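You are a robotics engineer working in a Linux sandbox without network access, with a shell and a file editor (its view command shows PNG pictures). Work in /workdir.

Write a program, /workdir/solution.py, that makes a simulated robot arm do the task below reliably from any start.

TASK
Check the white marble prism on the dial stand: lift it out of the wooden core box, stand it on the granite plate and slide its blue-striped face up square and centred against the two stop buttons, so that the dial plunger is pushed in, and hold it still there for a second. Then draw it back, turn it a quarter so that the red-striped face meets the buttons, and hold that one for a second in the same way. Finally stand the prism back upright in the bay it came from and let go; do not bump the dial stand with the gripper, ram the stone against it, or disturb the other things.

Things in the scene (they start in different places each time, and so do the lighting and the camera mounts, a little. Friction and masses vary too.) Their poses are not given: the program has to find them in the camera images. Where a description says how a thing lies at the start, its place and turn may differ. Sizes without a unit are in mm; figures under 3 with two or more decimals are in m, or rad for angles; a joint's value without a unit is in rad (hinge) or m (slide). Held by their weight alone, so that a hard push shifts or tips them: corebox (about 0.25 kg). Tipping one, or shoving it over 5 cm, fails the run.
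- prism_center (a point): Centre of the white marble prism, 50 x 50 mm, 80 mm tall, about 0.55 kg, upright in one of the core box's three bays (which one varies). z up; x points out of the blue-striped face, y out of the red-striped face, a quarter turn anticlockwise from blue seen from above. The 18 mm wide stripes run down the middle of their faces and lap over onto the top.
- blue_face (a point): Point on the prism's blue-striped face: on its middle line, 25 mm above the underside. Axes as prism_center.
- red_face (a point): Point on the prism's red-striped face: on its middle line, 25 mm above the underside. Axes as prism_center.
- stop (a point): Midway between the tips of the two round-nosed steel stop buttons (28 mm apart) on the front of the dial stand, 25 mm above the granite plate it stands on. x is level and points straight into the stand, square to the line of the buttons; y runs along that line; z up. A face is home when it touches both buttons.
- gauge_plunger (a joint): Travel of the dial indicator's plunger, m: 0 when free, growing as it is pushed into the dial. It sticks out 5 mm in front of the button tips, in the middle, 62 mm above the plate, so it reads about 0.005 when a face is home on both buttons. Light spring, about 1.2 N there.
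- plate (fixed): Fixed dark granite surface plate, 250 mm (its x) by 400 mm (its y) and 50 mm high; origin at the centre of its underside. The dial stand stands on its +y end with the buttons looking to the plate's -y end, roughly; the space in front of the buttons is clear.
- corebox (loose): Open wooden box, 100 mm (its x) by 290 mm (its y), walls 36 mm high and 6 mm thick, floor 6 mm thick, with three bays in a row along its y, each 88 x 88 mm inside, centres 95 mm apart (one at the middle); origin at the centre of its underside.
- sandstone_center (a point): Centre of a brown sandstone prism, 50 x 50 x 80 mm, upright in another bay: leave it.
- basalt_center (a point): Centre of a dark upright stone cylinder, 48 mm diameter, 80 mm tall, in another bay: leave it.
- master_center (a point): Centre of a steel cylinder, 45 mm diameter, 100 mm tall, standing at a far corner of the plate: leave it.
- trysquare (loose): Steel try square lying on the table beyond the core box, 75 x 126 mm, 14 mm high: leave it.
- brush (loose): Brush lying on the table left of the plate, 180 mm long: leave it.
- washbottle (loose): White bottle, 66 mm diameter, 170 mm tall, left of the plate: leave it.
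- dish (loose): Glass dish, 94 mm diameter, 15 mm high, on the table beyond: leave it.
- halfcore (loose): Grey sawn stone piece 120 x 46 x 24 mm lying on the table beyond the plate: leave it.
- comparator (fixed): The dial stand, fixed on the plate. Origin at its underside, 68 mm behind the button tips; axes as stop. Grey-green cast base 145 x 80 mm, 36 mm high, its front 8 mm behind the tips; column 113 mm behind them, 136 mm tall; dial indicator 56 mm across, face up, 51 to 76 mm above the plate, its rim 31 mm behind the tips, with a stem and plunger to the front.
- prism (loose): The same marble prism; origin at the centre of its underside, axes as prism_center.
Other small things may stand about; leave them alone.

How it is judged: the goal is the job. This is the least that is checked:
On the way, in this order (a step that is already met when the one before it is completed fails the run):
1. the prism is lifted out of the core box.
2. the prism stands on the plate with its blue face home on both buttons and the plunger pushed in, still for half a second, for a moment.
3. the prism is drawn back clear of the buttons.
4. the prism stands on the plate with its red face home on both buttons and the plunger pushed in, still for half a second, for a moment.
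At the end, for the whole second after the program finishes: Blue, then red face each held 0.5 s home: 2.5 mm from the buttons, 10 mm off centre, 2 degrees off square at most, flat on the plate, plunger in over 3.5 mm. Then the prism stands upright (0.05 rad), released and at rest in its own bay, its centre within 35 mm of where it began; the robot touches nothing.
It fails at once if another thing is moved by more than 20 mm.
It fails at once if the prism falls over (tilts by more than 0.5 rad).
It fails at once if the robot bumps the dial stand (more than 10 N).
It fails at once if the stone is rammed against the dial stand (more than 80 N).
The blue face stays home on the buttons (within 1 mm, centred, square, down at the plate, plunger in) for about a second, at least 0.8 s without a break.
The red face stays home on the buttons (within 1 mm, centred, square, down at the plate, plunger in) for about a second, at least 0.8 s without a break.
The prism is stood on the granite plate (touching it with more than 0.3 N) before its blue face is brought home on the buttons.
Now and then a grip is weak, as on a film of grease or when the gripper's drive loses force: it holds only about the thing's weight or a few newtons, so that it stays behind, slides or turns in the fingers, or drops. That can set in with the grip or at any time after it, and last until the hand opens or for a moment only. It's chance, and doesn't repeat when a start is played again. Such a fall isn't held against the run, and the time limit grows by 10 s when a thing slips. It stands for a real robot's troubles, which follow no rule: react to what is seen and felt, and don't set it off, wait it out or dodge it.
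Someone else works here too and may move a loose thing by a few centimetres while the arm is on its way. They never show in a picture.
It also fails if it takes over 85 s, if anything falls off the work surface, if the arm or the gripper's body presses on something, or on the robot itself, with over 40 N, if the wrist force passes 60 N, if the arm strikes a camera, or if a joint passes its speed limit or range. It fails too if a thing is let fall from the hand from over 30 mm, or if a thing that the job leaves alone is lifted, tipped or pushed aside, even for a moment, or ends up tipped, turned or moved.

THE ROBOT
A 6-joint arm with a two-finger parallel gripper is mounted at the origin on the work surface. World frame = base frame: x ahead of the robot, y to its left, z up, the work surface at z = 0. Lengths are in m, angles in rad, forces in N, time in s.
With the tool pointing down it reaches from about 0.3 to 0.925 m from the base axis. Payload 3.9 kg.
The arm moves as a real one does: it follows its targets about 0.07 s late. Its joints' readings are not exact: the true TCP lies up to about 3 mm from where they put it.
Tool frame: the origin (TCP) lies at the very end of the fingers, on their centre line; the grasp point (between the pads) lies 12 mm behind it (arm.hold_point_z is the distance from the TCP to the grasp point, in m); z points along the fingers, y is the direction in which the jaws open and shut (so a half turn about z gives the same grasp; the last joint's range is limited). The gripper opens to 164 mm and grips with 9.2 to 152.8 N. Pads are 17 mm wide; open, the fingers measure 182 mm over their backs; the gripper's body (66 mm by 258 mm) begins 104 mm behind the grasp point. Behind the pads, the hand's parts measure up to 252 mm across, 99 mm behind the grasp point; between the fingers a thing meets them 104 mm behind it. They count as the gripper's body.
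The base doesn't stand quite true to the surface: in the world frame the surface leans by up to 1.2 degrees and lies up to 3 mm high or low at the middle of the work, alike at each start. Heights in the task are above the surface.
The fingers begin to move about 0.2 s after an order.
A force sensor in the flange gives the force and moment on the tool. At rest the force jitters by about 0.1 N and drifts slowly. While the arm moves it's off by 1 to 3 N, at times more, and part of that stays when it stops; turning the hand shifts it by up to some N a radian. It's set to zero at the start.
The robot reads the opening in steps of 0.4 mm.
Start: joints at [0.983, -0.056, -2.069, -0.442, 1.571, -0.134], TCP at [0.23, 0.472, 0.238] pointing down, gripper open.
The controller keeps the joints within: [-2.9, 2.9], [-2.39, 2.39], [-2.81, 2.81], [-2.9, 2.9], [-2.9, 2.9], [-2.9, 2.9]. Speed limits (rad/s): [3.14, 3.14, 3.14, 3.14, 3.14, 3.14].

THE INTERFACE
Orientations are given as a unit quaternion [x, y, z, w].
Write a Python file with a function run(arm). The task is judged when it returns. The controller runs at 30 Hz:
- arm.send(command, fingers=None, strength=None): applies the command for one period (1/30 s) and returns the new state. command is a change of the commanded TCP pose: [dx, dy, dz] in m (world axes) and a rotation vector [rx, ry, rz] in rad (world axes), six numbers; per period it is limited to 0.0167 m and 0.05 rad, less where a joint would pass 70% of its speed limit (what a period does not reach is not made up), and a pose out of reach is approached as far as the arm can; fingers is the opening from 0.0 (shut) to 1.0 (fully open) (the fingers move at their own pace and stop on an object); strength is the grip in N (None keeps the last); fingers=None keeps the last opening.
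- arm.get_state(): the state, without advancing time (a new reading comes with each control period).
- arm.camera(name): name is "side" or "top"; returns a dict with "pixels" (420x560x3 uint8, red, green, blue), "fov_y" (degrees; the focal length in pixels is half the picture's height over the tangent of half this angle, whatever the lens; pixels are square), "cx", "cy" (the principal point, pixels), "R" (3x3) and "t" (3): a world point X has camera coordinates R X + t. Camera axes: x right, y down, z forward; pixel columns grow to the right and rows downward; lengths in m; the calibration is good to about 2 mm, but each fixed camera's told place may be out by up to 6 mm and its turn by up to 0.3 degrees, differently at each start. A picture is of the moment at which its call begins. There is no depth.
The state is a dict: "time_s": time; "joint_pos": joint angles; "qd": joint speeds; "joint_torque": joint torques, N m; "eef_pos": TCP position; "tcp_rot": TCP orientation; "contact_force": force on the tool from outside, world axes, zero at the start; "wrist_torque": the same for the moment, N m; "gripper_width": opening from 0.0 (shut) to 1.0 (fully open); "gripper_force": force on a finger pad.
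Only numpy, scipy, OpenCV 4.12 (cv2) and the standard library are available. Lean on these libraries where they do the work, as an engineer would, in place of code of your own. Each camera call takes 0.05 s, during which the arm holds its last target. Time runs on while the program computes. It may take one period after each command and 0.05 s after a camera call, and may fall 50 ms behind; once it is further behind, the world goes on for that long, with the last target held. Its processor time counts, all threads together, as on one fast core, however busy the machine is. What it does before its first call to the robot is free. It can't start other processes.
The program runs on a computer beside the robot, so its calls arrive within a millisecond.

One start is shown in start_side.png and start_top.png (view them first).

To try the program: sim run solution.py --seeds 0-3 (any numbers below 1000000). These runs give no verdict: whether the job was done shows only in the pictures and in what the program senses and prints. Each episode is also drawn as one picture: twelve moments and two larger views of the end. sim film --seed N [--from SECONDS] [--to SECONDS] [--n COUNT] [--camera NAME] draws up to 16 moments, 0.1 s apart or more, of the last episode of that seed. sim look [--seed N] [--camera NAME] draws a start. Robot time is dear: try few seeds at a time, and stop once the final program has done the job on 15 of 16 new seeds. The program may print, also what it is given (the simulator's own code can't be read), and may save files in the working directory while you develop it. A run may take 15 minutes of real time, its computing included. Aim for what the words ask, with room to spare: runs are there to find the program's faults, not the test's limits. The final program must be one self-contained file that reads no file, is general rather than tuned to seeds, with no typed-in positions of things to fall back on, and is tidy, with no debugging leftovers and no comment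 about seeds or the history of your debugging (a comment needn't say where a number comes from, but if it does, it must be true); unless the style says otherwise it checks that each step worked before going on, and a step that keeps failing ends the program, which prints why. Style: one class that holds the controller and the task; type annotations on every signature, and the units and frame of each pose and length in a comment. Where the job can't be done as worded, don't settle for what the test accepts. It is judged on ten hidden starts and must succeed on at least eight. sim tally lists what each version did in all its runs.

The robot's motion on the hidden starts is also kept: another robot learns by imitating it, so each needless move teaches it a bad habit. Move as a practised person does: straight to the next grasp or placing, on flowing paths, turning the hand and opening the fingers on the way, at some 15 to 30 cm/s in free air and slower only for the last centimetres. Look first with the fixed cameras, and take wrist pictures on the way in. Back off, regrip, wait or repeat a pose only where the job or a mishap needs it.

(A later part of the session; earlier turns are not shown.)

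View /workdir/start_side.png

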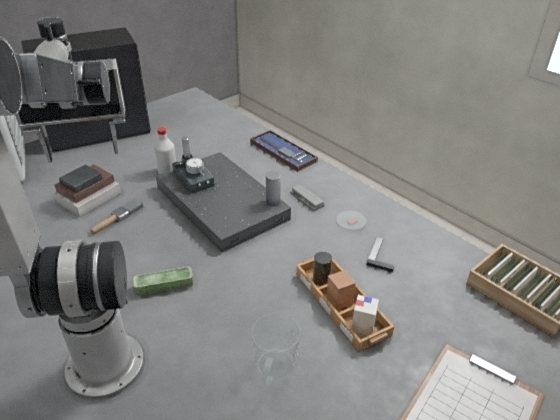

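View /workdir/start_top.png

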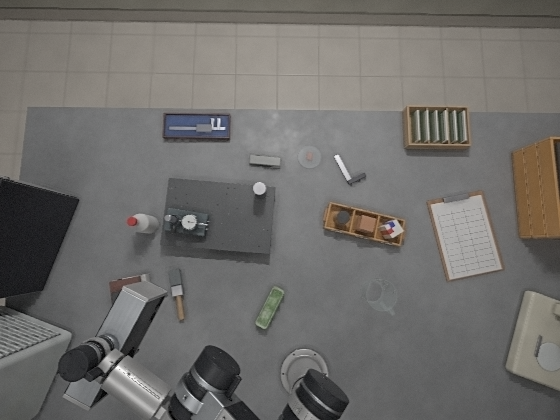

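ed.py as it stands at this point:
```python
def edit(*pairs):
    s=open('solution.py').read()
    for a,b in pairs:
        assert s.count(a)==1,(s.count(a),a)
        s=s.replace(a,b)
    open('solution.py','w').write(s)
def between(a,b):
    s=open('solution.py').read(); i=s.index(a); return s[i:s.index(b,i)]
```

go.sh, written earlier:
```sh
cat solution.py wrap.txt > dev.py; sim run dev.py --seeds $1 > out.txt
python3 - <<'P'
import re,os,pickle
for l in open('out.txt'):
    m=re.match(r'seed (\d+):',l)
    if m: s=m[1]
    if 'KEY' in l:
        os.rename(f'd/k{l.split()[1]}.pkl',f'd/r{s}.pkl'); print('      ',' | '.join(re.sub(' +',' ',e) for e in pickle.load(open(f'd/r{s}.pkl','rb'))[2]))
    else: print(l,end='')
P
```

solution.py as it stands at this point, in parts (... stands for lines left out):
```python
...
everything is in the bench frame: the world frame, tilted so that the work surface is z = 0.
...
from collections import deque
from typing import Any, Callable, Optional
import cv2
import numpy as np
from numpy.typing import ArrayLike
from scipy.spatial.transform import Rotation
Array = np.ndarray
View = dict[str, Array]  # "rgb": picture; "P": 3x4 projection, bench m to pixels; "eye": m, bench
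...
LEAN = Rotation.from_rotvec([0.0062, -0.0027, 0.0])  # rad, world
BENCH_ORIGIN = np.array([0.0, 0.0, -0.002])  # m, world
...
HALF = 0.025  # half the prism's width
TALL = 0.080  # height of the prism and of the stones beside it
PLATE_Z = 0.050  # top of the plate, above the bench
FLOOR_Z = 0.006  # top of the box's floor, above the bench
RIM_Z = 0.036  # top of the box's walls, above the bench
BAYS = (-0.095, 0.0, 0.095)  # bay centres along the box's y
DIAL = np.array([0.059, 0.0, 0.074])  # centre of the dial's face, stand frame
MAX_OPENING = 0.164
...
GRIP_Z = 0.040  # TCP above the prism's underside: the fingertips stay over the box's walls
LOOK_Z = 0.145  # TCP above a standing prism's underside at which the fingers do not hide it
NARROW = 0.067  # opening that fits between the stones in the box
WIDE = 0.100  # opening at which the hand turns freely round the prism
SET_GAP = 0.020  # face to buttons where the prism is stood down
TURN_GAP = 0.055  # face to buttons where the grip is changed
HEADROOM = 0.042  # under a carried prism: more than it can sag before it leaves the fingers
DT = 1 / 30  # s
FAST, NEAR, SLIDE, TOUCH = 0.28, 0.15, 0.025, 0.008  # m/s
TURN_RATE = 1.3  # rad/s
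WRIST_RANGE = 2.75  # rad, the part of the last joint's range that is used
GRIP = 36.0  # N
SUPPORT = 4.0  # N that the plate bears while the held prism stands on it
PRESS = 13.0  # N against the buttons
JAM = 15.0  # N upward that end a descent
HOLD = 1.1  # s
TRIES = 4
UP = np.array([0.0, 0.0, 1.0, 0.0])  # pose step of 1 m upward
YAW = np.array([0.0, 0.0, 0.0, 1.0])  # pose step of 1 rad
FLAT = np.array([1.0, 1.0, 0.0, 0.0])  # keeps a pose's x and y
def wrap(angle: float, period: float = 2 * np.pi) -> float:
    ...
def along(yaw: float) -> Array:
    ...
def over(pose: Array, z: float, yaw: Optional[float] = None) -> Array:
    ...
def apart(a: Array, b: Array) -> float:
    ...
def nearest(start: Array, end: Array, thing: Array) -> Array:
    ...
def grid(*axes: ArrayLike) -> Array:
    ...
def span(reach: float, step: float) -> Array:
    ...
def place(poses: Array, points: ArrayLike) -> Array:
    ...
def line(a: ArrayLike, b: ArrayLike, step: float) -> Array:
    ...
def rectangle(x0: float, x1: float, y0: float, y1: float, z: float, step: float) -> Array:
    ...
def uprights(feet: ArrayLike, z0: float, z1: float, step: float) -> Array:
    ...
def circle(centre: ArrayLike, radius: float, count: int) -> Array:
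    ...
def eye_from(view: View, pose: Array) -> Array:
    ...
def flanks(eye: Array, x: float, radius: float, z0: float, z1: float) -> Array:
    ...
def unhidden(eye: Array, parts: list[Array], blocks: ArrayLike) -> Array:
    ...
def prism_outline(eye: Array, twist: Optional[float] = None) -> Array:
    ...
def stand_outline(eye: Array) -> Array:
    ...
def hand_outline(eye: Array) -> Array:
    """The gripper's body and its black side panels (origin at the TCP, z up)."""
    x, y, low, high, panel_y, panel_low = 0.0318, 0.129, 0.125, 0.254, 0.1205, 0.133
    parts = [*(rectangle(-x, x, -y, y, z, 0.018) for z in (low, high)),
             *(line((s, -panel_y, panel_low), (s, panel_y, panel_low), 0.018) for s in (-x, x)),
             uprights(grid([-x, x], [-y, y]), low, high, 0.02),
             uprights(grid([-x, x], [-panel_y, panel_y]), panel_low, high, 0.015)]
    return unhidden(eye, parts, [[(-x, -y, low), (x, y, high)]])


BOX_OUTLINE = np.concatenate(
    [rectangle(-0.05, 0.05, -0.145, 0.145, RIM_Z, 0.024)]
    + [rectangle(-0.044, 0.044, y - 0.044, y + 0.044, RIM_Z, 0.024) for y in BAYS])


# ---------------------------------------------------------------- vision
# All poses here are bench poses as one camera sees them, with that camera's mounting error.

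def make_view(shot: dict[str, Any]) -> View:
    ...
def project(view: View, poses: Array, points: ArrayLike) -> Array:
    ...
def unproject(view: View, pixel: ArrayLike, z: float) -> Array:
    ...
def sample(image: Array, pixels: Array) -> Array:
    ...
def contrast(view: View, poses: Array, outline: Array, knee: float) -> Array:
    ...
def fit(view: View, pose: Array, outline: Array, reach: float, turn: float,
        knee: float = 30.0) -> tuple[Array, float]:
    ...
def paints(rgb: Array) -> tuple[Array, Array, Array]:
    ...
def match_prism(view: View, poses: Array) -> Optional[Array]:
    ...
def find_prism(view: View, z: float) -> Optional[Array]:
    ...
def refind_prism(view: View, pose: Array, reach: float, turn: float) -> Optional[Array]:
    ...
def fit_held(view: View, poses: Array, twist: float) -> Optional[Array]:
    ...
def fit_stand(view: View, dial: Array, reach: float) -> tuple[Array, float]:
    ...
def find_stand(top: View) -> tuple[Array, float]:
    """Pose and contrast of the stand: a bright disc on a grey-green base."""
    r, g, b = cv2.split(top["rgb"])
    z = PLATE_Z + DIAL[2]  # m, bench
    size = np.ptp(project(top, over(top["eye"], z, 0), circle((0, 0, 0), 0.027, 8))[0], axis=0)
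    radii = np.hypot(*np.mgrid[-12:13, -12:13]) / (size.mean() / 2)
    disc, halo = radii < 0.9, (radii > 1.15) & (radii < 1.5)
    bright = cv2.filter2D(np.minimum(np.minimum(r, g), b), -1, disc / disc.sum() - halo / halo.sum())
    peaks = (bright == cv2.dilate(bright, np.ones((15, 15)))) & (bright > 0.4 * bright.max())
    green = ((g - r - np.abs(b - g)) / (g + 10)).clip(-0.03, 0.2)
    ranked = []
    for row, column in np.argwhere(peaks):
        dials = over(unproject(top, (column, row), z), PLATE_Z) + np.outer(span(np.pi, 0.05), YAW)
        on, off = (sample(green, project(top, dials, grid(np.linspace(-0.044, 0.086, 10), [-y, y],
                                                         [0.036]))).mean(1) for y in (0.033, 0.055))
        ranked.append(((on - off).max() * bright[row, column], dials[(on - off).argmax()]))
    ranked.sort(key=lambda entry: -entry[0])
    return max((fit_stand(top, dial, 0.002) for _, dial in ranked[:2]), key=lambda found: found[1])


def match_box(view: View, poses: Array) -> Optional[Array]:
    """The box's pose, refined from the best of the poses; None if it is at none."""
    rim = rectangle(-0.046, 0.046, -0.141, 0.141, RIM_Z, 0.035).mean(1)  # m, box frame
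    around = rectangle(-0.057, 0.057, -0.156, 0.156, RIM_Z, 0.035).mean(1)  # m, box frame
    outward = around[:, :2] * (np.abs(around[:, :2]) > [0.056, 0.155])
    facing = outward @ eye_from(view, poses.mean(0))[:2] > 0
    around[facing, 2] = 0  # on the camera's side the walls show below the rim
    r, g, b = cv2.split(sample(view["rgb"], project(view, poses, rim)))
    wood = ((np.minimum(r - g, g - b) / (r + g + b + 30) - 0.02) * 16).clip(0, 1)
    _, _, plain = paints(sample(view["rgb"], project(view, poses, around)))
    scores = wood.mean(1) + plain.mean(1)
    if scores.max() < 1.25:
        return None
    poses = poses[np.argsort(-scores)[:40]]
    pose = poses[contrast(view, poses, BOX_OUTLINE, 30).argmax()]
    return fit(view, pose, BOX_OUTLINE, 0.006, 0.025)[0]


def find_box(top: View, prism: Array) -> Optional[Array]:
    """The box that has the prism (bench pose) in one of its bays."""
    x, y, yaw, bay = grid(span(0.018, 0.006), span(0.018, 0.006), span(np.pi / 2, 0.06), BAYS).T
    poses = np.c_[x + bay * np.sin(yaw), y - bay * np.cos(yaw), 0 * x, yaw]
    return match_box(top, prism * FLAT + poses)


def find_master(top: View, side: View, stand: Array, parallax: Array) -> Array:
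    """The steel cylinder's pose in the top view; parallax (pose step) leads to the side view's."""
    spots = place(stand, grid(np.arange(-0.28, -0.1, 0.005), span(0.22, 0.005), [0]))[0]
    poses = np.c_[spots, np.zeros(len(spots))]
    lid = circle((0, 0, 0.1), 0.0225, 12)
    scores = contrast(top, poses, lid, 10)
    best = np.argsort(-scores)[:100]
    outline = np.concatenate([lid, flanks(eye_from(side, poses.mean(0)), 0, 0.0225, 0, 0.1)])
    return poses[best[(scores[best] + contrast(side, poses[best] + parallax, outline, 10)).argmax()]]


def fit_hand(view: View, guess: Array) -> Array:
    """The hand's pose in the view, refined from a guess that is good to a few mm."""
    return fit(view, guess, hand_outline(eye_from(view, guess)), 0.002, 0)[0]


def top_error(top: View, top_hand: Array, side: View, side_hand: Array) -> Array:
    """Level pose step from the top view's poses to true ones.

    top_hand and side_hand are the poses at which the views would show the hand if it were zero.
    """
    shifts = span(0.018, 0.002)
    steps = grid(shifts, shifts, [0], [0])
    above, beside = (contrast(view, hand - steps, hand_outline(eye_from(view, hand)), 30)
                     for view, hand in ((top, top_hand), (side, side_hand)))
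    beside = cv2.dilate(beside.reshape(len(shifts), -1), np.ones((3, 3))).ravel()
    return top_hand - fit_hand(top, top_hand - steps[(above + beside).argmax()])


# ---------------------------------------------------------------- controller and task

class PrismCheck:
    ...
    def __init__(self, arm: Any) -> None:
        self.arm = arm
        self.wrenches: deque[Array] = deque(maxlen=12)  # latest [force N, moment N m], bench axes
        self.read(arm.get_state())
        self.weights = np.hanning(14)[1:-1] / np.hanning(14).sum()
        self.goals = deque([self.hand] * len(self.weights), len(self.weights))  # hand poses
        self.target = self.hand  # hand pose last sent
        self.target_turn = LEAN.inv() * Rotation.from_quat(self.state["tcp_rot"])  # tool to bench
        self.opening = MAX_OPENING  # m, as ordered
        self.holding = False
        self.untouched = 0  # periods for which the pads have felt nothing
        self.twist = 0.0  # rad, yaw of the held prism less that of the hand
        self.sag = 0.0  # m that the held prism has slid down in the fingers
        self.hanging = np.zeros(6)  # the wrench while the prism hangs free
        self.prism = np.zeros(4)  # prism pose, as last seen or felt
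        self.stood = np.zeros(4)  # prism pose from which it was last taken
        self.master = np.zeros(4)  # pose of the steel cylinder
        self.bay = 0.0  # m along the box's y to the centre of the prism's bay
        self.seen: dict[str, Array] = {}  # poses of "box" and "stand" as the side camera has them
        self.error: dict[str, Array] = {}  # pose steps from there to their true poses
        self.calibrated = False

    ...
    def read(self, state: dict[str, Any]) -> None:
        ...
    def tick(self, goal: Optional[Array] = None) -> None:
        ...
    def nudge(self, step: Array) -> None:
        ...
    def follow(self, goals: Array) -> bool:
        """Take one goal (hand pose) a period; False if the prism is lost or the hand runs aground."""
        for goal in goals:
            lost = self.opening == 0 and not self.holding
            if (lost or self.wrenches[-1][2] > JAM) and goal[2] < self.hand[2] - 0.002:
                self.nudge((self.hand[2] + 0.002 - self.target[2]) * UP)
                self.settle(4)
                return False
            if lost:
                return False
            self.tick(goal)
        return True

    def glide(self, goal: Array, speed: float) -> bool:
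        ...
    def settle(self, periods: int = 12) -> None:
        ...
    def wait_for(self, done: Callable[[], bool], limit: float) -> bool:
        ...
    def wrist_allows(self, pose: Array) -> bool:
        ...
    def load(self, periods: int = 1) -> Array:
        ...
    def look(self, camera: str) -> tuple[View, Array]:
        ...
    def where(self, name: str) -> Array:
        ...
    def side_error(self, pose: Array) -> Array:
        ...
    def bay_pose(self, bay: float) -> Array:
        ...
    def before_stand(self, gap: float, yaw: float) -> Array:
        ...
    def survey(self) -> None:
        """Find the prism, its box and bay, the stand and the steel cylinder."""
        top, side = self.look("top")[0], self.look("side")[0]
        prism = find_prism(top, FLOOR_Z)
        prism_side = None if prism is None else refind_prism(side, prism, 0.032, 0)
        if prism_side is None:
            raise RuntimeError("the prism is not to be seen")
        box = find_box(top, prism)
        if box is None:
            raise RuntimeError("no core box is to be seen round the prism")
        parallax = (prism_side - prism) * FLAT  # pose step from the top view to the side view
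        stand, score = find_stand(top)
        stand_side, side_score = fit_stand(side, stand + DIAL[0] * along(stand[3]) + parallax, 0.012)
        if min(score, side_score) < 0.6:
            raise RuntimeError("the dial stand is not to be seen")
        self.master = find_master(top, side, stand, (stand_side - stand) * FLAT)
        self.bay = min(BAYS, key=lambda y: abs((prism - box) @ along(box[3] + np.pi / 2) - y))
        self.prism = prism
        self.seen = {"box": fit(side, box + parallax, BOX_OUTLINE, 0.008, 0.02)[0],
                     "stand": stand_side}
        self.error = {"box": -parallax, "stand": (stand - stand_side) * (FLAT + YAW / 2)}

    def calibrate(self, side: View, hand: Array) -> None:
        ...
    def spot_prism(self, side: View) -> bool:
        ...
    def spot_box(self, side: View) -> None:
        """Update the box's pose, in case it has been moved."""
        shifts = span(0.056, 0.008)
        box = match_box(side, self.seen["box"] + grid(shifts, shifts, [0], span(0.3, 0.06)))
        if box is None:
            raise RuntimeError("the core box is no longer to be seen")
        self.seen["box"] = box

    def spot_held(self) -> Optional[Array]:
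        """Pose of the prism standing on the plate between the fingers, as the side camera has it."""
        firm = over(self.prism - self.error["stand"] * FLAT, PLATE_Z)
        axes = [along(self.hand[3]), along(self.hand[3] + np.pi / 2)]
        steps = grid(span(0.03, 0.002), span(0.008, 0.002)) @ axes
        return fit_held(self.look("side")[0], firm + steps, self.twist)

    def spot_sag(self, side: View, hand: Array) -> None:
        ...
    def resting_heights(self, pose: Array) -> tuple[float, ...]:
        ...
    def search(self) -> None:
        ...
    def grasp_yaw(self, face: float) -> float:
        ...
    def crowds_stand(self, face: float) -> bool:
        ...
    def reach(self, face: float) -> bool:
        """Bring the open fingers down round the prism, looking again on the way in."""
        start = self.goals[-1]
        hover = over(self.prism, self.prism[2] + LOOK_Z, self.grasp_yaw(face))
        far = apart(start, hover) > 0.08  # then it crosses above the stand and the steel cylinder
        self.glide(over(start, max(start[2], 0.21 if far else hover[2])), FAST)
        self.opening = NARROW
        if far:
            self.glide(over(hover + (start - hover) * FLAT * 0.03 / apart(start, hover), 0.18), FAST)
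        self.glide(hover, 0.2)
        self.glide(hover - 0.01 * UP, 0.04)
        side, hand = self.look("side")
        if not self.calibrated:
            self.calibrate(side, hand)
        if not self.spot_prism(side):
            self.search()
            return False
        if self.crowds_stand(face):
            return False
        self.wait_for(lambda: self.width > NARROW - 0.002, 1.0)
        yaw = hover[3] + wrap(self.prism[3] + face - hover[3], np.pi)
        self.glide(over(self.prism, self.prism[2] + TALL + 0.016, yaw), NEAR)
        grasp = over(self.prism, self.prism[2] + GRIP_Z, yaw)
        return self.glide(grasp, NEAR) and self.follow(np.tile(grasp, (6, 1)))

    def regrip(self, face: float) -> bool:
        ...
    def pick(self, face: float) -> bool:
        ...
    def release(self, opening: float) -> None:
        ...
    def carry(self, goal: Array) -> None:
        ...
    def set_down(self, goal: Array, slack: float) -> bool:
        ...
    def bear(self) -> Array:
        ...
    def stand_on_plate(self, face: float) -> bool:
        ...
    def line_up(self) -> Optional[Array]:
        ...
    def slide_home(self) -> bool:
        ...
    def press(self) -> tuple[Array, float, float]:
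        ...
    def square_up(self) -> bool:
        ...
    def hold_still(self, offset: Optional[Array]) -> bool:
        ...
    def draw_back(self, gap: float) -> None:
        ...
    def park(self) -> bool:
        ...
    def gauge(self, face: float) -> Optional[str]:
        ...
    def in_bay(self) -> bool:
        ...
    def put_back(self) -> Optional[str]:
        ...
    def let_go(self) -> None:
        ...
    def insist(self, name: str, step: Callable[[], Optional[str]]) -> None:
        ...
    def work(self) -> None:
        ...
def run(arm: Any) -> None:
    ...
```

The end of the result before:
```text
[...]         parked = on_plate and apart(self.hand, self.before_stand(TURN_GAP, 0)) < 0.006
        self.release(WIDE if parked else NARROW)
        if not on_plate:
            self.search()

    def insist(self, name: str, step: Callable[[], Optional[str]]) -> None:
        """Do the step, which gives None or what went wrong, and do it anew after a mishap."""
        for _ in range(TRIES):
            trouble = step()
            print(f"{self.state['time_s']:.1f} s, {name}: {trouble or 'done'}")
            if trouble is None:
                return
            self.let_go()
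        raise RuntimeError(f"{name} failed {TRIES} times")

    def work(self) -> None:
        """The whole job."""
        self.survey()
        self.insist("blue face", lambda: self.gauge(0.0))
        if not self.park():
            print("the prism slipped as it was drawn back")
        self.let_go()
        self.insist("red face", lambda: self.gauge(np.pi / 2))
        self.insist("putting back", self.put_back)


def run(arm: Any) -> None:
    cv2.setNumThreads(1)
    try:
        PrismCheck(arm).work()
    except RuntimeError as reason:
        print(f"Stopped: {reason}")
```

```bash
cd /workdir; python3 - <<'E'
from ed import *
edit(("    bright = cv2.filter2D(np.minimum(np.minimum(r, g), b), -1,","    bright = cv2.filter2D(cv2.min(cv2.min(r, g), b), -1,"),
("    return poses[best[(scores[best] + contrast(side, poses[best] + parallax, outline, 10)).argmax()]]","    scores = scores[best] + contrast(side, poses[best] + parallax, outline, 10)\n    return poses[best[scores.argmax()]]"),
("or the hand runs aground.","or a descent jams."),
("        stand_side, side_score = fit_stand(side, stand + DIAL[0] * along(stand[3]) + parallax, 0.012)","        dial = stand + DIAL[0] * along(stand[3])  # bench pose\n        stand_side, side_score = fit_stand(side, dial + parallax, 0.012)"),
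("Pose of the prism standing on the plate between","Pose of the prism on the plate between"),
("            self.glide(over(hover + (start - hover) * FLAT * 0.03 / apart(start, hover), 0.18), FAST)","            short = (start - hover) * FLAT * 0.03 / apart(start, hover)  # pose step\n            self.glide(over(hover + short, 0.18), FAST)"),
("self.wrenches: deque[Array] = deque(maxlen=12) ","self.wrenches: deque[Array] = deque(maxlen=6) "))
E
awk 'length>100{print NR": "$0}' solution.py; sim run solution.py --seeds 1000-1007 | grep -v drawn; sim run solution.py --seeds 1008-1015 | grep -v drawn; ls -t pics | head -16
```

```text
seed 1000: ran (25.9 s)
  peaks (forces smoothed over 0.04 s; joint_speed as a share of its limit): {'wrist_N': 13.99, 'joint_speed': 0.52}
  printed:
    11.0 s, blue face: done
    19.1 s, red face: done
    24.6 s, putting back: done
seed 1001: ran (1.4 s)
  peaks (forces smoothed over 0.04 s; joint_speed as a share of its limit): {'wrist_N': 0.03, 'joint_speed': 0.0}
  printed:
    Stopped: no core box is to be seen round the prism
seed 1002: ran (24.72 s, 0.05 s of it while the program computed)
  peaks (forces smoothed over 0.04 s; joint_speed as a share of its limit): {'wrist_N': 17.63, 'joint_speed': 0.42}
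  printed:
    10.0 s, blue face: done
    18.5 s, red face: done
    23.4 s, putting back: done
seed 1003: ran (24.73 s)
  peaks (forces smoothed over 0.04 s; joint_speed as a share of its limit): {'wrist_N': 15.3, 'joint_speed': 0.42}
  printed:
    10.0 s, blue face: done
    18.3 s, red face: done
    23.4 s, putting back: done
seed 1004: ran (29.8 s)
  peaks (forces smoothed over 0.04 s; joint_speed as a share of its limit): {'wrist_N': 14.38, 'joint_speed': 0.54}
  printed:
    13.4 s, blue face: done
    22.2 s, red face: done
    28.4 s, putting back: done
seed 1005: ran (30.32 s)
  peaks (forces smoothed over 0.04 s; joint_speed as a share of its limit): {'wrist_N': 41.55, 'joint_speed': 0.43}
  printed:
    11.8 s, blue face: done
    19.9 s, red face: done
    29.0 s, putting back: done
seed 1006: ran (26.83 s)
  peaks (forces smoothed over 0.04 s; joint_speed as a share of its limit): {'wrist_N': 16.87, 'joint_speed': 0.42}
  printed:
    11.3 s, blue face: done
    20.1 s, red face: done
    25.5 s, putting back: done
seed 1007: ran (28.5 s)
  peaks (forces smoothed over 0.04 s; joint_speed as a share of its limit): {'wrist_N': 19.88, 'joint_speed': 0.42}
  printed:
    12.7 s, blue face: done
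    21.0 s, red face: done
    27.1 s, putting back: done
8 run
seed 1008: ran (25.6 s)
  peaks (forces smoothed over 0.04 s; joint_speed as a share of its limit): {'wrist_N': 16.29, 'joint_speed': 0.42}
  printed:
    10.7 s, blue face: done
    19.2 s, red face: done
    24.2 s, putting back: done
seed 1009: ran (25.67 s)
  peaks (forces smoothed over 0.04 s; joint_speed as a share of its limit): {'wrist_N': 18.42, 'joint_speed': 0.42}
  printed:
    10.9 s, blue face: done
    19.2 s, red face: done
    24.3 s, putting back: done
seed 1010: ran (26.47 s)
  peaks (forces smoothed over 0.04 s; joint_speed as a share of its limit): {'wrist_N': 11.87, 'joint_speed': 0.42}
  printed:
    11.1 s, blue face: done
    19.4 s, red face: done
    25.1 s, putting back: done
seed 1011: ran (27.12 s, 0.06 s of it while the program computed)
  peaks (forces smoothed over 0.04 s; joint_speed as a share of its limit): {'wrist_N': 13.53, 'joint_speed': 0.43}
  printed:
    11.8 s, blue face: done
    20.1 s, red face: done
    25.8 s, putting back: done
seed 1012: ran (27.17 s)
  peaks (forces smoothed over 0.04 s; joint_speed as a share of its limit): {'wrist_N': 17.57, 'joint_speed': 0.54}
  printed:
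    11.4 s, blue face: done
    19.8 s, red face: done
    25.8 s, putting back: done
seed 1013: ran (28.1 s)
  peaks (forces smoothed over 0.04 s; joint_speed as a share of its limit): {'wrist_N': 17.01, 'joint_speed': 0.42}
  printed:
    12.1 s, blue face: done
    20.5 s, red face: done
    26.8 s, putting back: done
seed 1014: ran (28.02 s, 0.06 s of it while the program computed)
  peaks (forces smoothed over 0.04 s; joint_speed as a share of its limit): {'wrist_N': 12.65, 'joint_speed': 0.42}
  printed:
    12.2 s, blue face: done
    20.4 s, red face: done
    26.7 s, putting back: done
seed 1015: ran (27.0 s)
  peaks (forces smoothed over 0.04 s; joint_speed as a share of its limit): {'wrist_N': 20.4, 'joint_speed': 0.42}
  printed:
    11.3 s, blue face: done
    19.5 s, red face: done
    25.6 s, putting back: done
8 run
film_71_1015.png
film_71_1014.png
film_71_1013.png
film_71_1012.png
film_71_1011.png
film_71_1010.png
film_71_1009.png
film_71_1008.png
film_63_1007.png
film_63_1006.png
film_63_1005.png
film_63_1004.png
film_63_1003.png
film_63_1002.png
film_63_1000.png
film_55_23.png
```

```bash
cd /workdir; sim film --seed 1005 --from 21.8 --to 28 --n 12 --camera side | awk '{print $2}' | xargs -I{} cp {} F.png; bash go.sh 1001; bash go.sh 1005; python3 - <<'E'
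import pickle,numpy as np,cv2
a=pickle.load(open('d/r1001.pkl','rb'))[1]; b=[p for p in pickle.load(open('d/r1005.pkl','rb'))[1] if p[1]=='']
f=lambda p,y:cv2.resize(p[3]['pixels'][y:y+200,250:450,::-1],None,fx=3,fy=3,interpolation=cv2.INTER_CUBIC)
cv2.imwrite('Z.png',np.hstack([f(a[0],130),f(a[1],200),f(b[1],200)]))
E
```

View /workdir/F.png

View /workdir/Z.png

```text
seed 1001: ran (1.4 s)
  peaks (forces smoothed over 0.04 s; joint_speed as a share of its limit): {'wrist_N': 0.03, 'joint_speed': 0.0}
  printed:
    Stopped: no core box is to be seen round the prism
       
1 run
seed 1005: ran (30.32 s)
  peaks (forces smoothed over 0.04 s; joint_speed as a share of its limit): {'wrist_N': 41.55, 'joint_speed': 0.43}
  printed:
    11.8 s, blue face: done
    19.9 s, red face: done
    29.0 s, putting back: done
       0.1 survey  | 3.6 calibrate [ 356.2 -354.1 6. 140.7] d [3. 4.2 0. 0. ] | 3.6 spot_prism True [ 356.2 -353.8 6. 140.1] d [ 0. 0.4 0. -0.6] | 4.9 pick True w 49.9 F 36.0 | 8.0 carry  | 8.0 spot_sag 0.0 | 9.3 set_down True [409.5 213.4 91. -87.8] | 9.3 line_up [ 1.8 -0.5 0. 0. ] | 10.6 slide_home True gap -1.3 yaw -0.01 | 10.7 square_up True gap -1.3 yaw 0.03 | 11.8 hold_still True [13. 2.3] | 12.9 set_down True [412.6 177.8 91. -87.8] | 12.9 park True  | 15.3 pick True w 49.9 F 36.0 | 17.4 set_down True [411.4 213.1 90.4 -87.8] | 17.4 line_up [ 1.2 -0.3 0. 0. ] | 18.7 slide_home True gap -1.8 yaw -0.00 | 18.8 square_up True gap -1.8 yaw 0.01 | 19.9 hold_still True [14.6 1. ] | 22.9 carry  | 22.9 spot_sag 0.0 | 22.9 spot_box [-12. -22.8 0. 0.1] | 24.8 set_down True [ 351.5 -383.6 72.5 -117.7] | 25.6 carry  | 25.6 spot_sag 0.0 | 25.6 spot_box [11.8 21.8 0. -0.1] | 27.5 set_down True [ 363.1 -361.6 45.3 -117.9] | 29.0 search [ 362.3 -360.5 6. -27.6] d [-0.7 1.1 0. 0.3]
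seed 1005 drawn, picture: /workdir/pics/film_73_1005.png
1 run
```

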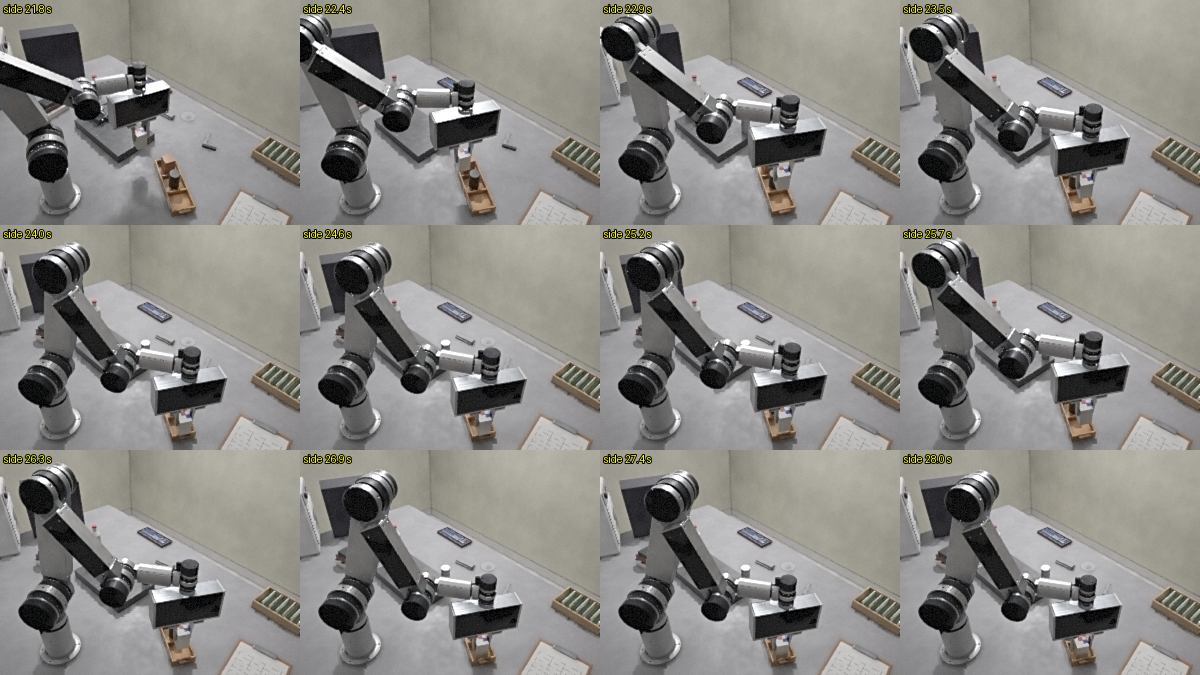

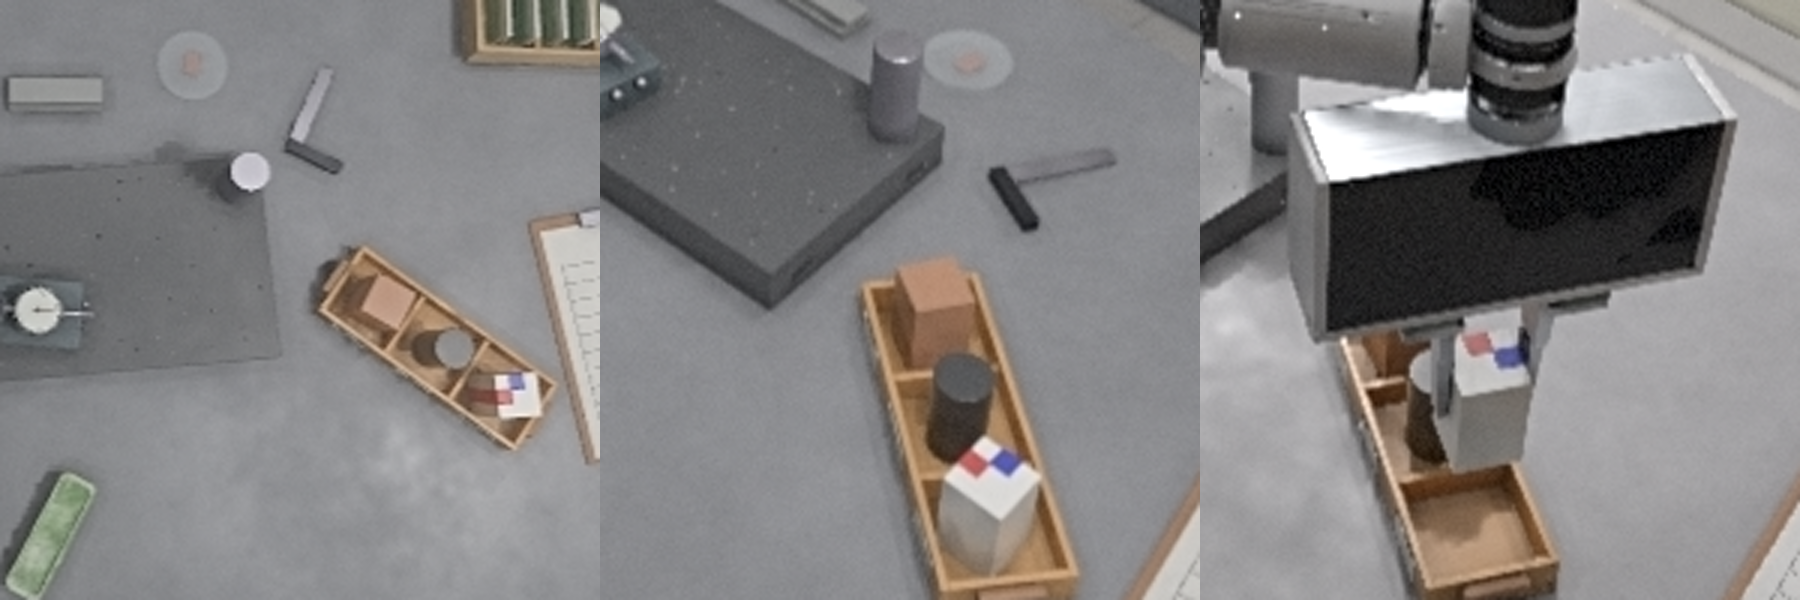

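```bash
cd /workdir; python3 - <<'E'
from ed import *
edit((between("def match_box","def find_master"),'''def find_box(top: View, prism: Array) -> Optional[Array]:
    """The box that has the prism (bench pose) in one of its bays: a wooden rim, bare around."""
    x, y, yaw, bay = grid(span(0.018, 0.006), span(0.018, 0.006), span(np.pi / 2, 0.06), BAYS).T
    poses = prism * FLAT + np.c_[x + bay * np.sin(yaw), y - bay * np.cos(yaw), 0 * x, yaw]
    r, g, b = cv2.split(top["rgb"])
    wood = ((np.minimum(r - g, g - b) / (r + g + b + 30) - 0.01) * 25).clip(0, 1)
    rim, around = (
        sample(wood, project(top, poses, rectangle(-x, x, -y, y, RIM_Z, 0.03).mean(1))).mean(1)
        for x, y in ((0.046, 0.141), (0.06, 0.16)))  # m, box frame
    if (rim - around).max() < 0.25:
        return None
    return max((fit(top, pose, BOX_OUTLINE, 0.008, 0.025)
                for pose in poses[np.argsort(around - rim)[:4]]), key=lambda found: found[1])[0]


def box_looks(view: View, poses: Array) -> Array:
    """Tint and brightness on and beside the box's rim, for each of the poses."""
    r, g, b = cv2.split(np.log(view["rgb"] + 10))
    return sample(cv2.merge([r - b, 0.6 * g]), project(view, poses, BOX_SPOTS))


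def track_box(view: View, pose: Array, looks: Array) -> Optional[Array]:
    """The pose near the given one at which the box has those looks again; None if it is gone."""
    for reach, step in ((0.06, 0.006), (0.006, 0.0015)):  # m, of its middle and of its ends
        shifts = span(reach, step)
        poses = pose + grid(shifts, shifts, [0], span(reach * 0.6, step) / 0.12)
        tint, brightness = cv2.split(box_looks(view, poses) - looks)
        alike = (1 / (1 + (tint ** 2 + brightness ** 2) / 0.2 ** 2)).mean(1)
        pose = poses[alike.argmax()]
    return pose if alike.max() > 0.4 else None


'''),
('''for y in BAYS])


# ------''','''for y in BAYS])
BOX_SPOTS = np.concatenate(
    [rectangle(-x, x, y - x, y + x, RIM_Z, 0.03).mean(1) for y in BAYS for x in (0.04, 0.047)]
    + [rectangle(-x, x, -x - 0.095, x + 0.095, RIM_Z, 0.025).mean(1) for x in (0.054, 0.066)])


# ------'''),
('''        shifts = span(0.056, 0.008)
        box = match_box(side, self.seen["box"] + grid(shifts, shifts, [0], span(0.3, 0.06)))
''','''        box = track_box(side, self.seen["box"], self.box_looks)
'''),
('''        self.seen = {"box": fit(side, box + parallax, BOX_OUTLINE, 0.008, 0.02)[0],
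                     "stand": stand_side}
''','''        self.seen = {"box": box + parallax, "stand": stand_side}
        self.box_looks = box_looks(side, self.seen["box"])
'''),
("        self.calibrated = False\n","        self.box_looks = np.zeros(0)  # the box in the side camera's first picture\n        self.calibrated = False\n"))
E
cat > bt.py <<'E'
import solution as S
from solution import *
import pickle,glob,time,inspect
np.set_printoptions(precision=1,suppress=True,linewidth=200); cv2.setNumThreads(1)
exec(inspect.getsource(track_box).replace("return pose if alike.max() > 0.4 else None","return pose,alike.max()"))
U=np.array([1e3,1e3,1e3,57.3]); rng=np.random.default_rng(0); IM=[]
for f in sorted(glob.glob('d/r*.pkl')):
    log,pics,ev=pickle.load(open(f,'rb')); it=iter(pics)
    class A:
        get_state=lambda _:pics[0][2]
        camera=lambda _,n:next(it)[3]
    p=PrismCheck(A()); p.survey(); b=p.seen['box']; o=[]
    v=make_view(pics[0][3]); px=project(v,p.where('box'),BOX_OUTLINE)[0]; c=px.mean(0).astype(int)-50
    im=cv2.resize(pics[0][3]['pixels'][c[1]:c[1]+100,c[0]:c[0]+100,::-1],None,fx=3,fy=3,interpolation=cv2.INTER_CUBIC)
    for a in ((px-c+.5)*3).astype(int): cv2.circle(im,a,1,(0,255,0),-1)
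    IM.append(im); rel=(p.bay_pose(p.bay)-p.prism)[:2]*1e3
    for n,tag,s,c in pics[2:]:
        p.read(s)
        if n=='side' and apart(p.hand,b)<.16:
            v=make_view(c);t=time.process_time(); R=[track_box(v,b+rng.uniform(-1,1,4)*[.045,.045,0,.2],p.box_looks) for _ in range(6)]
            o.append(f"{max(apart(r[0],b) for r in R)*1e3:.1f}mm {max(abs(r[0][3]-b[3]) for r in R)*57:.1f}d {min(r[1] for r in R):.2f} {(time.process_time()-t)/6:.3f}s")
    print(f,rel,o)
IM+=[IM[0]*0]*(-len(IM)%6); cv2.imwrite('Z.png',np.vstack([np.hstack(IM[i:i+6]) for i in range(0,len(IM),6)]))
E
OMP_NUM_THREADS=1 python3 bt.py
```

View /workdir/Z.png

```text
d/r0.pkl [ 2.7 -0.7] ['1.4mm 0.7d 0.78 0.052s', '1.2mm 0.3d 0.70 0.047s', '1.0mm 0.5d 0.73 0.044s']
d/r1.pkl [-4.   8.5] ['1.0mm 0.3d 0.79 0.045s', '1.1mm 0.8d 0.67 0.047s', '1.1mm 0.6d 0.68 0.045s']
d/r10.pkl [-5.5  2.8] ['1.7mm 0.5d 0.73 0.033s', '1.8mm 0.8d 0.71 0.038s', '1.4mm 0.3d 0.74 0.035s']
d/r1001.pkl [ 2.4 -4.5] []
d/r1005.pkl [ 9.4 -2.3] ['1.2mm 0.5d 0.78 0.038s', '78.7mm 0.6d 0.56 0.033s', '95.0mm 1.0d 0.46 0.035s', '1.6mm 0.5d 0.65 0.037s']
d/r11.pkl [ 5.  -6.5] ['0.8mm 0.4d 0.98 0.034s', '1.0mm 0.6d 0.89 0.036s', '1.1mm 0.6d 0.90 0.039s']
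d/r12.pkl [-4.8  4.1] ['1.3mm 0.5d 0.79 0.040s', '1.0mm 0.5d 0.70 0.040s', '0.9mm 0.4d 0.75 0.037s']
d/r13.pkl [-9.   7.9] ['1.0mm 0.5d 0.87 0.041s', '1.1mm 0.5d 0.79 0.038s', '1.3mm 0.6d 0.82 0.037s']
d/r14.pkl [1.  2.6] ['1.0mm 0.3d 0.88 0.036s', '1.1mm 0.5d 0.77 0.034s', '0.9mm 0.4d 0.85 0.036s']
d/r15.pkl [-5.6 -2. ] ['0.8mm 0.7d 0.80 0.039s', '0.9mm 0.3d 0.73 0.047s', '1.1mm 0.6d 0.78 0.042s']
d/r16.pkl [-5.3 -0.5] ['0.9mm 0.3d 0.84 0.035s', '0.9mm 0.3d 0.73 0.035s', '0.8mm 0.5d 0.79 0.038s']
d/r17.pkl [2.1 5.6] ['0.8mm 0.4d 0.90 0.036s', '0.9mm 0.3d 0.80 0.041s', '1.1mm 0.4d 0.85 0.036s']
d/r18.pkl [-9.4 -5. ] ['1.0mm 0.5d 0.74 0.036s', '1.1mm 0.7d 0.63 0.039s', '1.1mm 0.6d 0.66 0.037s']
d/r19.pkl [-1.7  2.2] ['0.8mm 0.3d 0.94 0.043s', '1.1mm 0.4d 0.82 0.045s', '1.0mm 0.4d 0.88 0.043s']
d/r2.pkl [-3.8  2.7] ['1.7mm 0.6d 0.84 0.041s', '2.2mm 0.7d 0.77 0.036s', '1.3mm 0.5d 0.83 0.036s']
d/r20.pkl [2.9 1.1] ['1.0mm 0.3d 0.96 0.043s', '1.1mm 0.4d 0.89 0.039s', '0.9mm 0.4d 0.92 0.046s']
d/r21.pkl [5.3 4.9] ['1.2mm 0.5d 0.88 0.039s', '0.6mm 0.3d 0.85 0.039s', '1.0mm 0.4d 0.88 0.036s']
d/r22.pkl [-2.5  1.9] ['1.0mm 0.3d 0.93 0.038s', '1.0mm 0.4d 0.82 0.034s', '1.1mm 0.3d 0.91 0.037s']
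d/r23.pkl [-0.2  5.8] ['1.1mm 0.3d 0.90 0.034s', '1.0mm 0.6d 0.81 0.035s', '0.9mm 0.5d 0.86 0.036s']
d/r3.pkl [-4.  3.] ['1.2mm 0.4d 0.91 0.036s', '1.2mm 0.4d 0.76 0.035s', '1.2mm 0.6d 0.85 0.034s']
d/r4.pkl [2.8 2.2] ['1.3mm 0.3d 0.96 0.037s', '1.3mm 0.5d 0.88 0.039s', '0.7mm 0.4d 0.92 0.040s']
d/r5.pkl [-3.1 -7. ] ['0.5mm 0.5d 0.89 0.050s', '0.8mm 0.4d 0.80 0.045s', '1.1mm 0.4d 0.85 0.045s']
d/r6.pkl [ -1.8 -10. ] ['1.2mm 0.8d 0.88 0.041s', '1.2mm 0.6d 0.79 0.042s', '2.2mm 1.3d 0.81 0.040s']
d/r7.pkl [ 4.9 -4.4] ['0.9mm 0.4d 0.92 0.042s', '1.1mm 0.3d 0.78 0.053s', '1.2mm 0.3d 0.88 0.042s']
d/r8.pkl [-0.4  3. ] ['1.0mm 0.4d 0.93 0.039s', '1.1mm 0.5d 0.88 0.037s', '1.0mm 0.3d 0.92 0.041s']
d/r9.pkl [-1.6  6.7] ['0.7mm 0.4d 0.91 0.039s', '1.2mm 0.5d 0.84 0.040s', '0.8mm 0.4d 0.86 0.036s']
```

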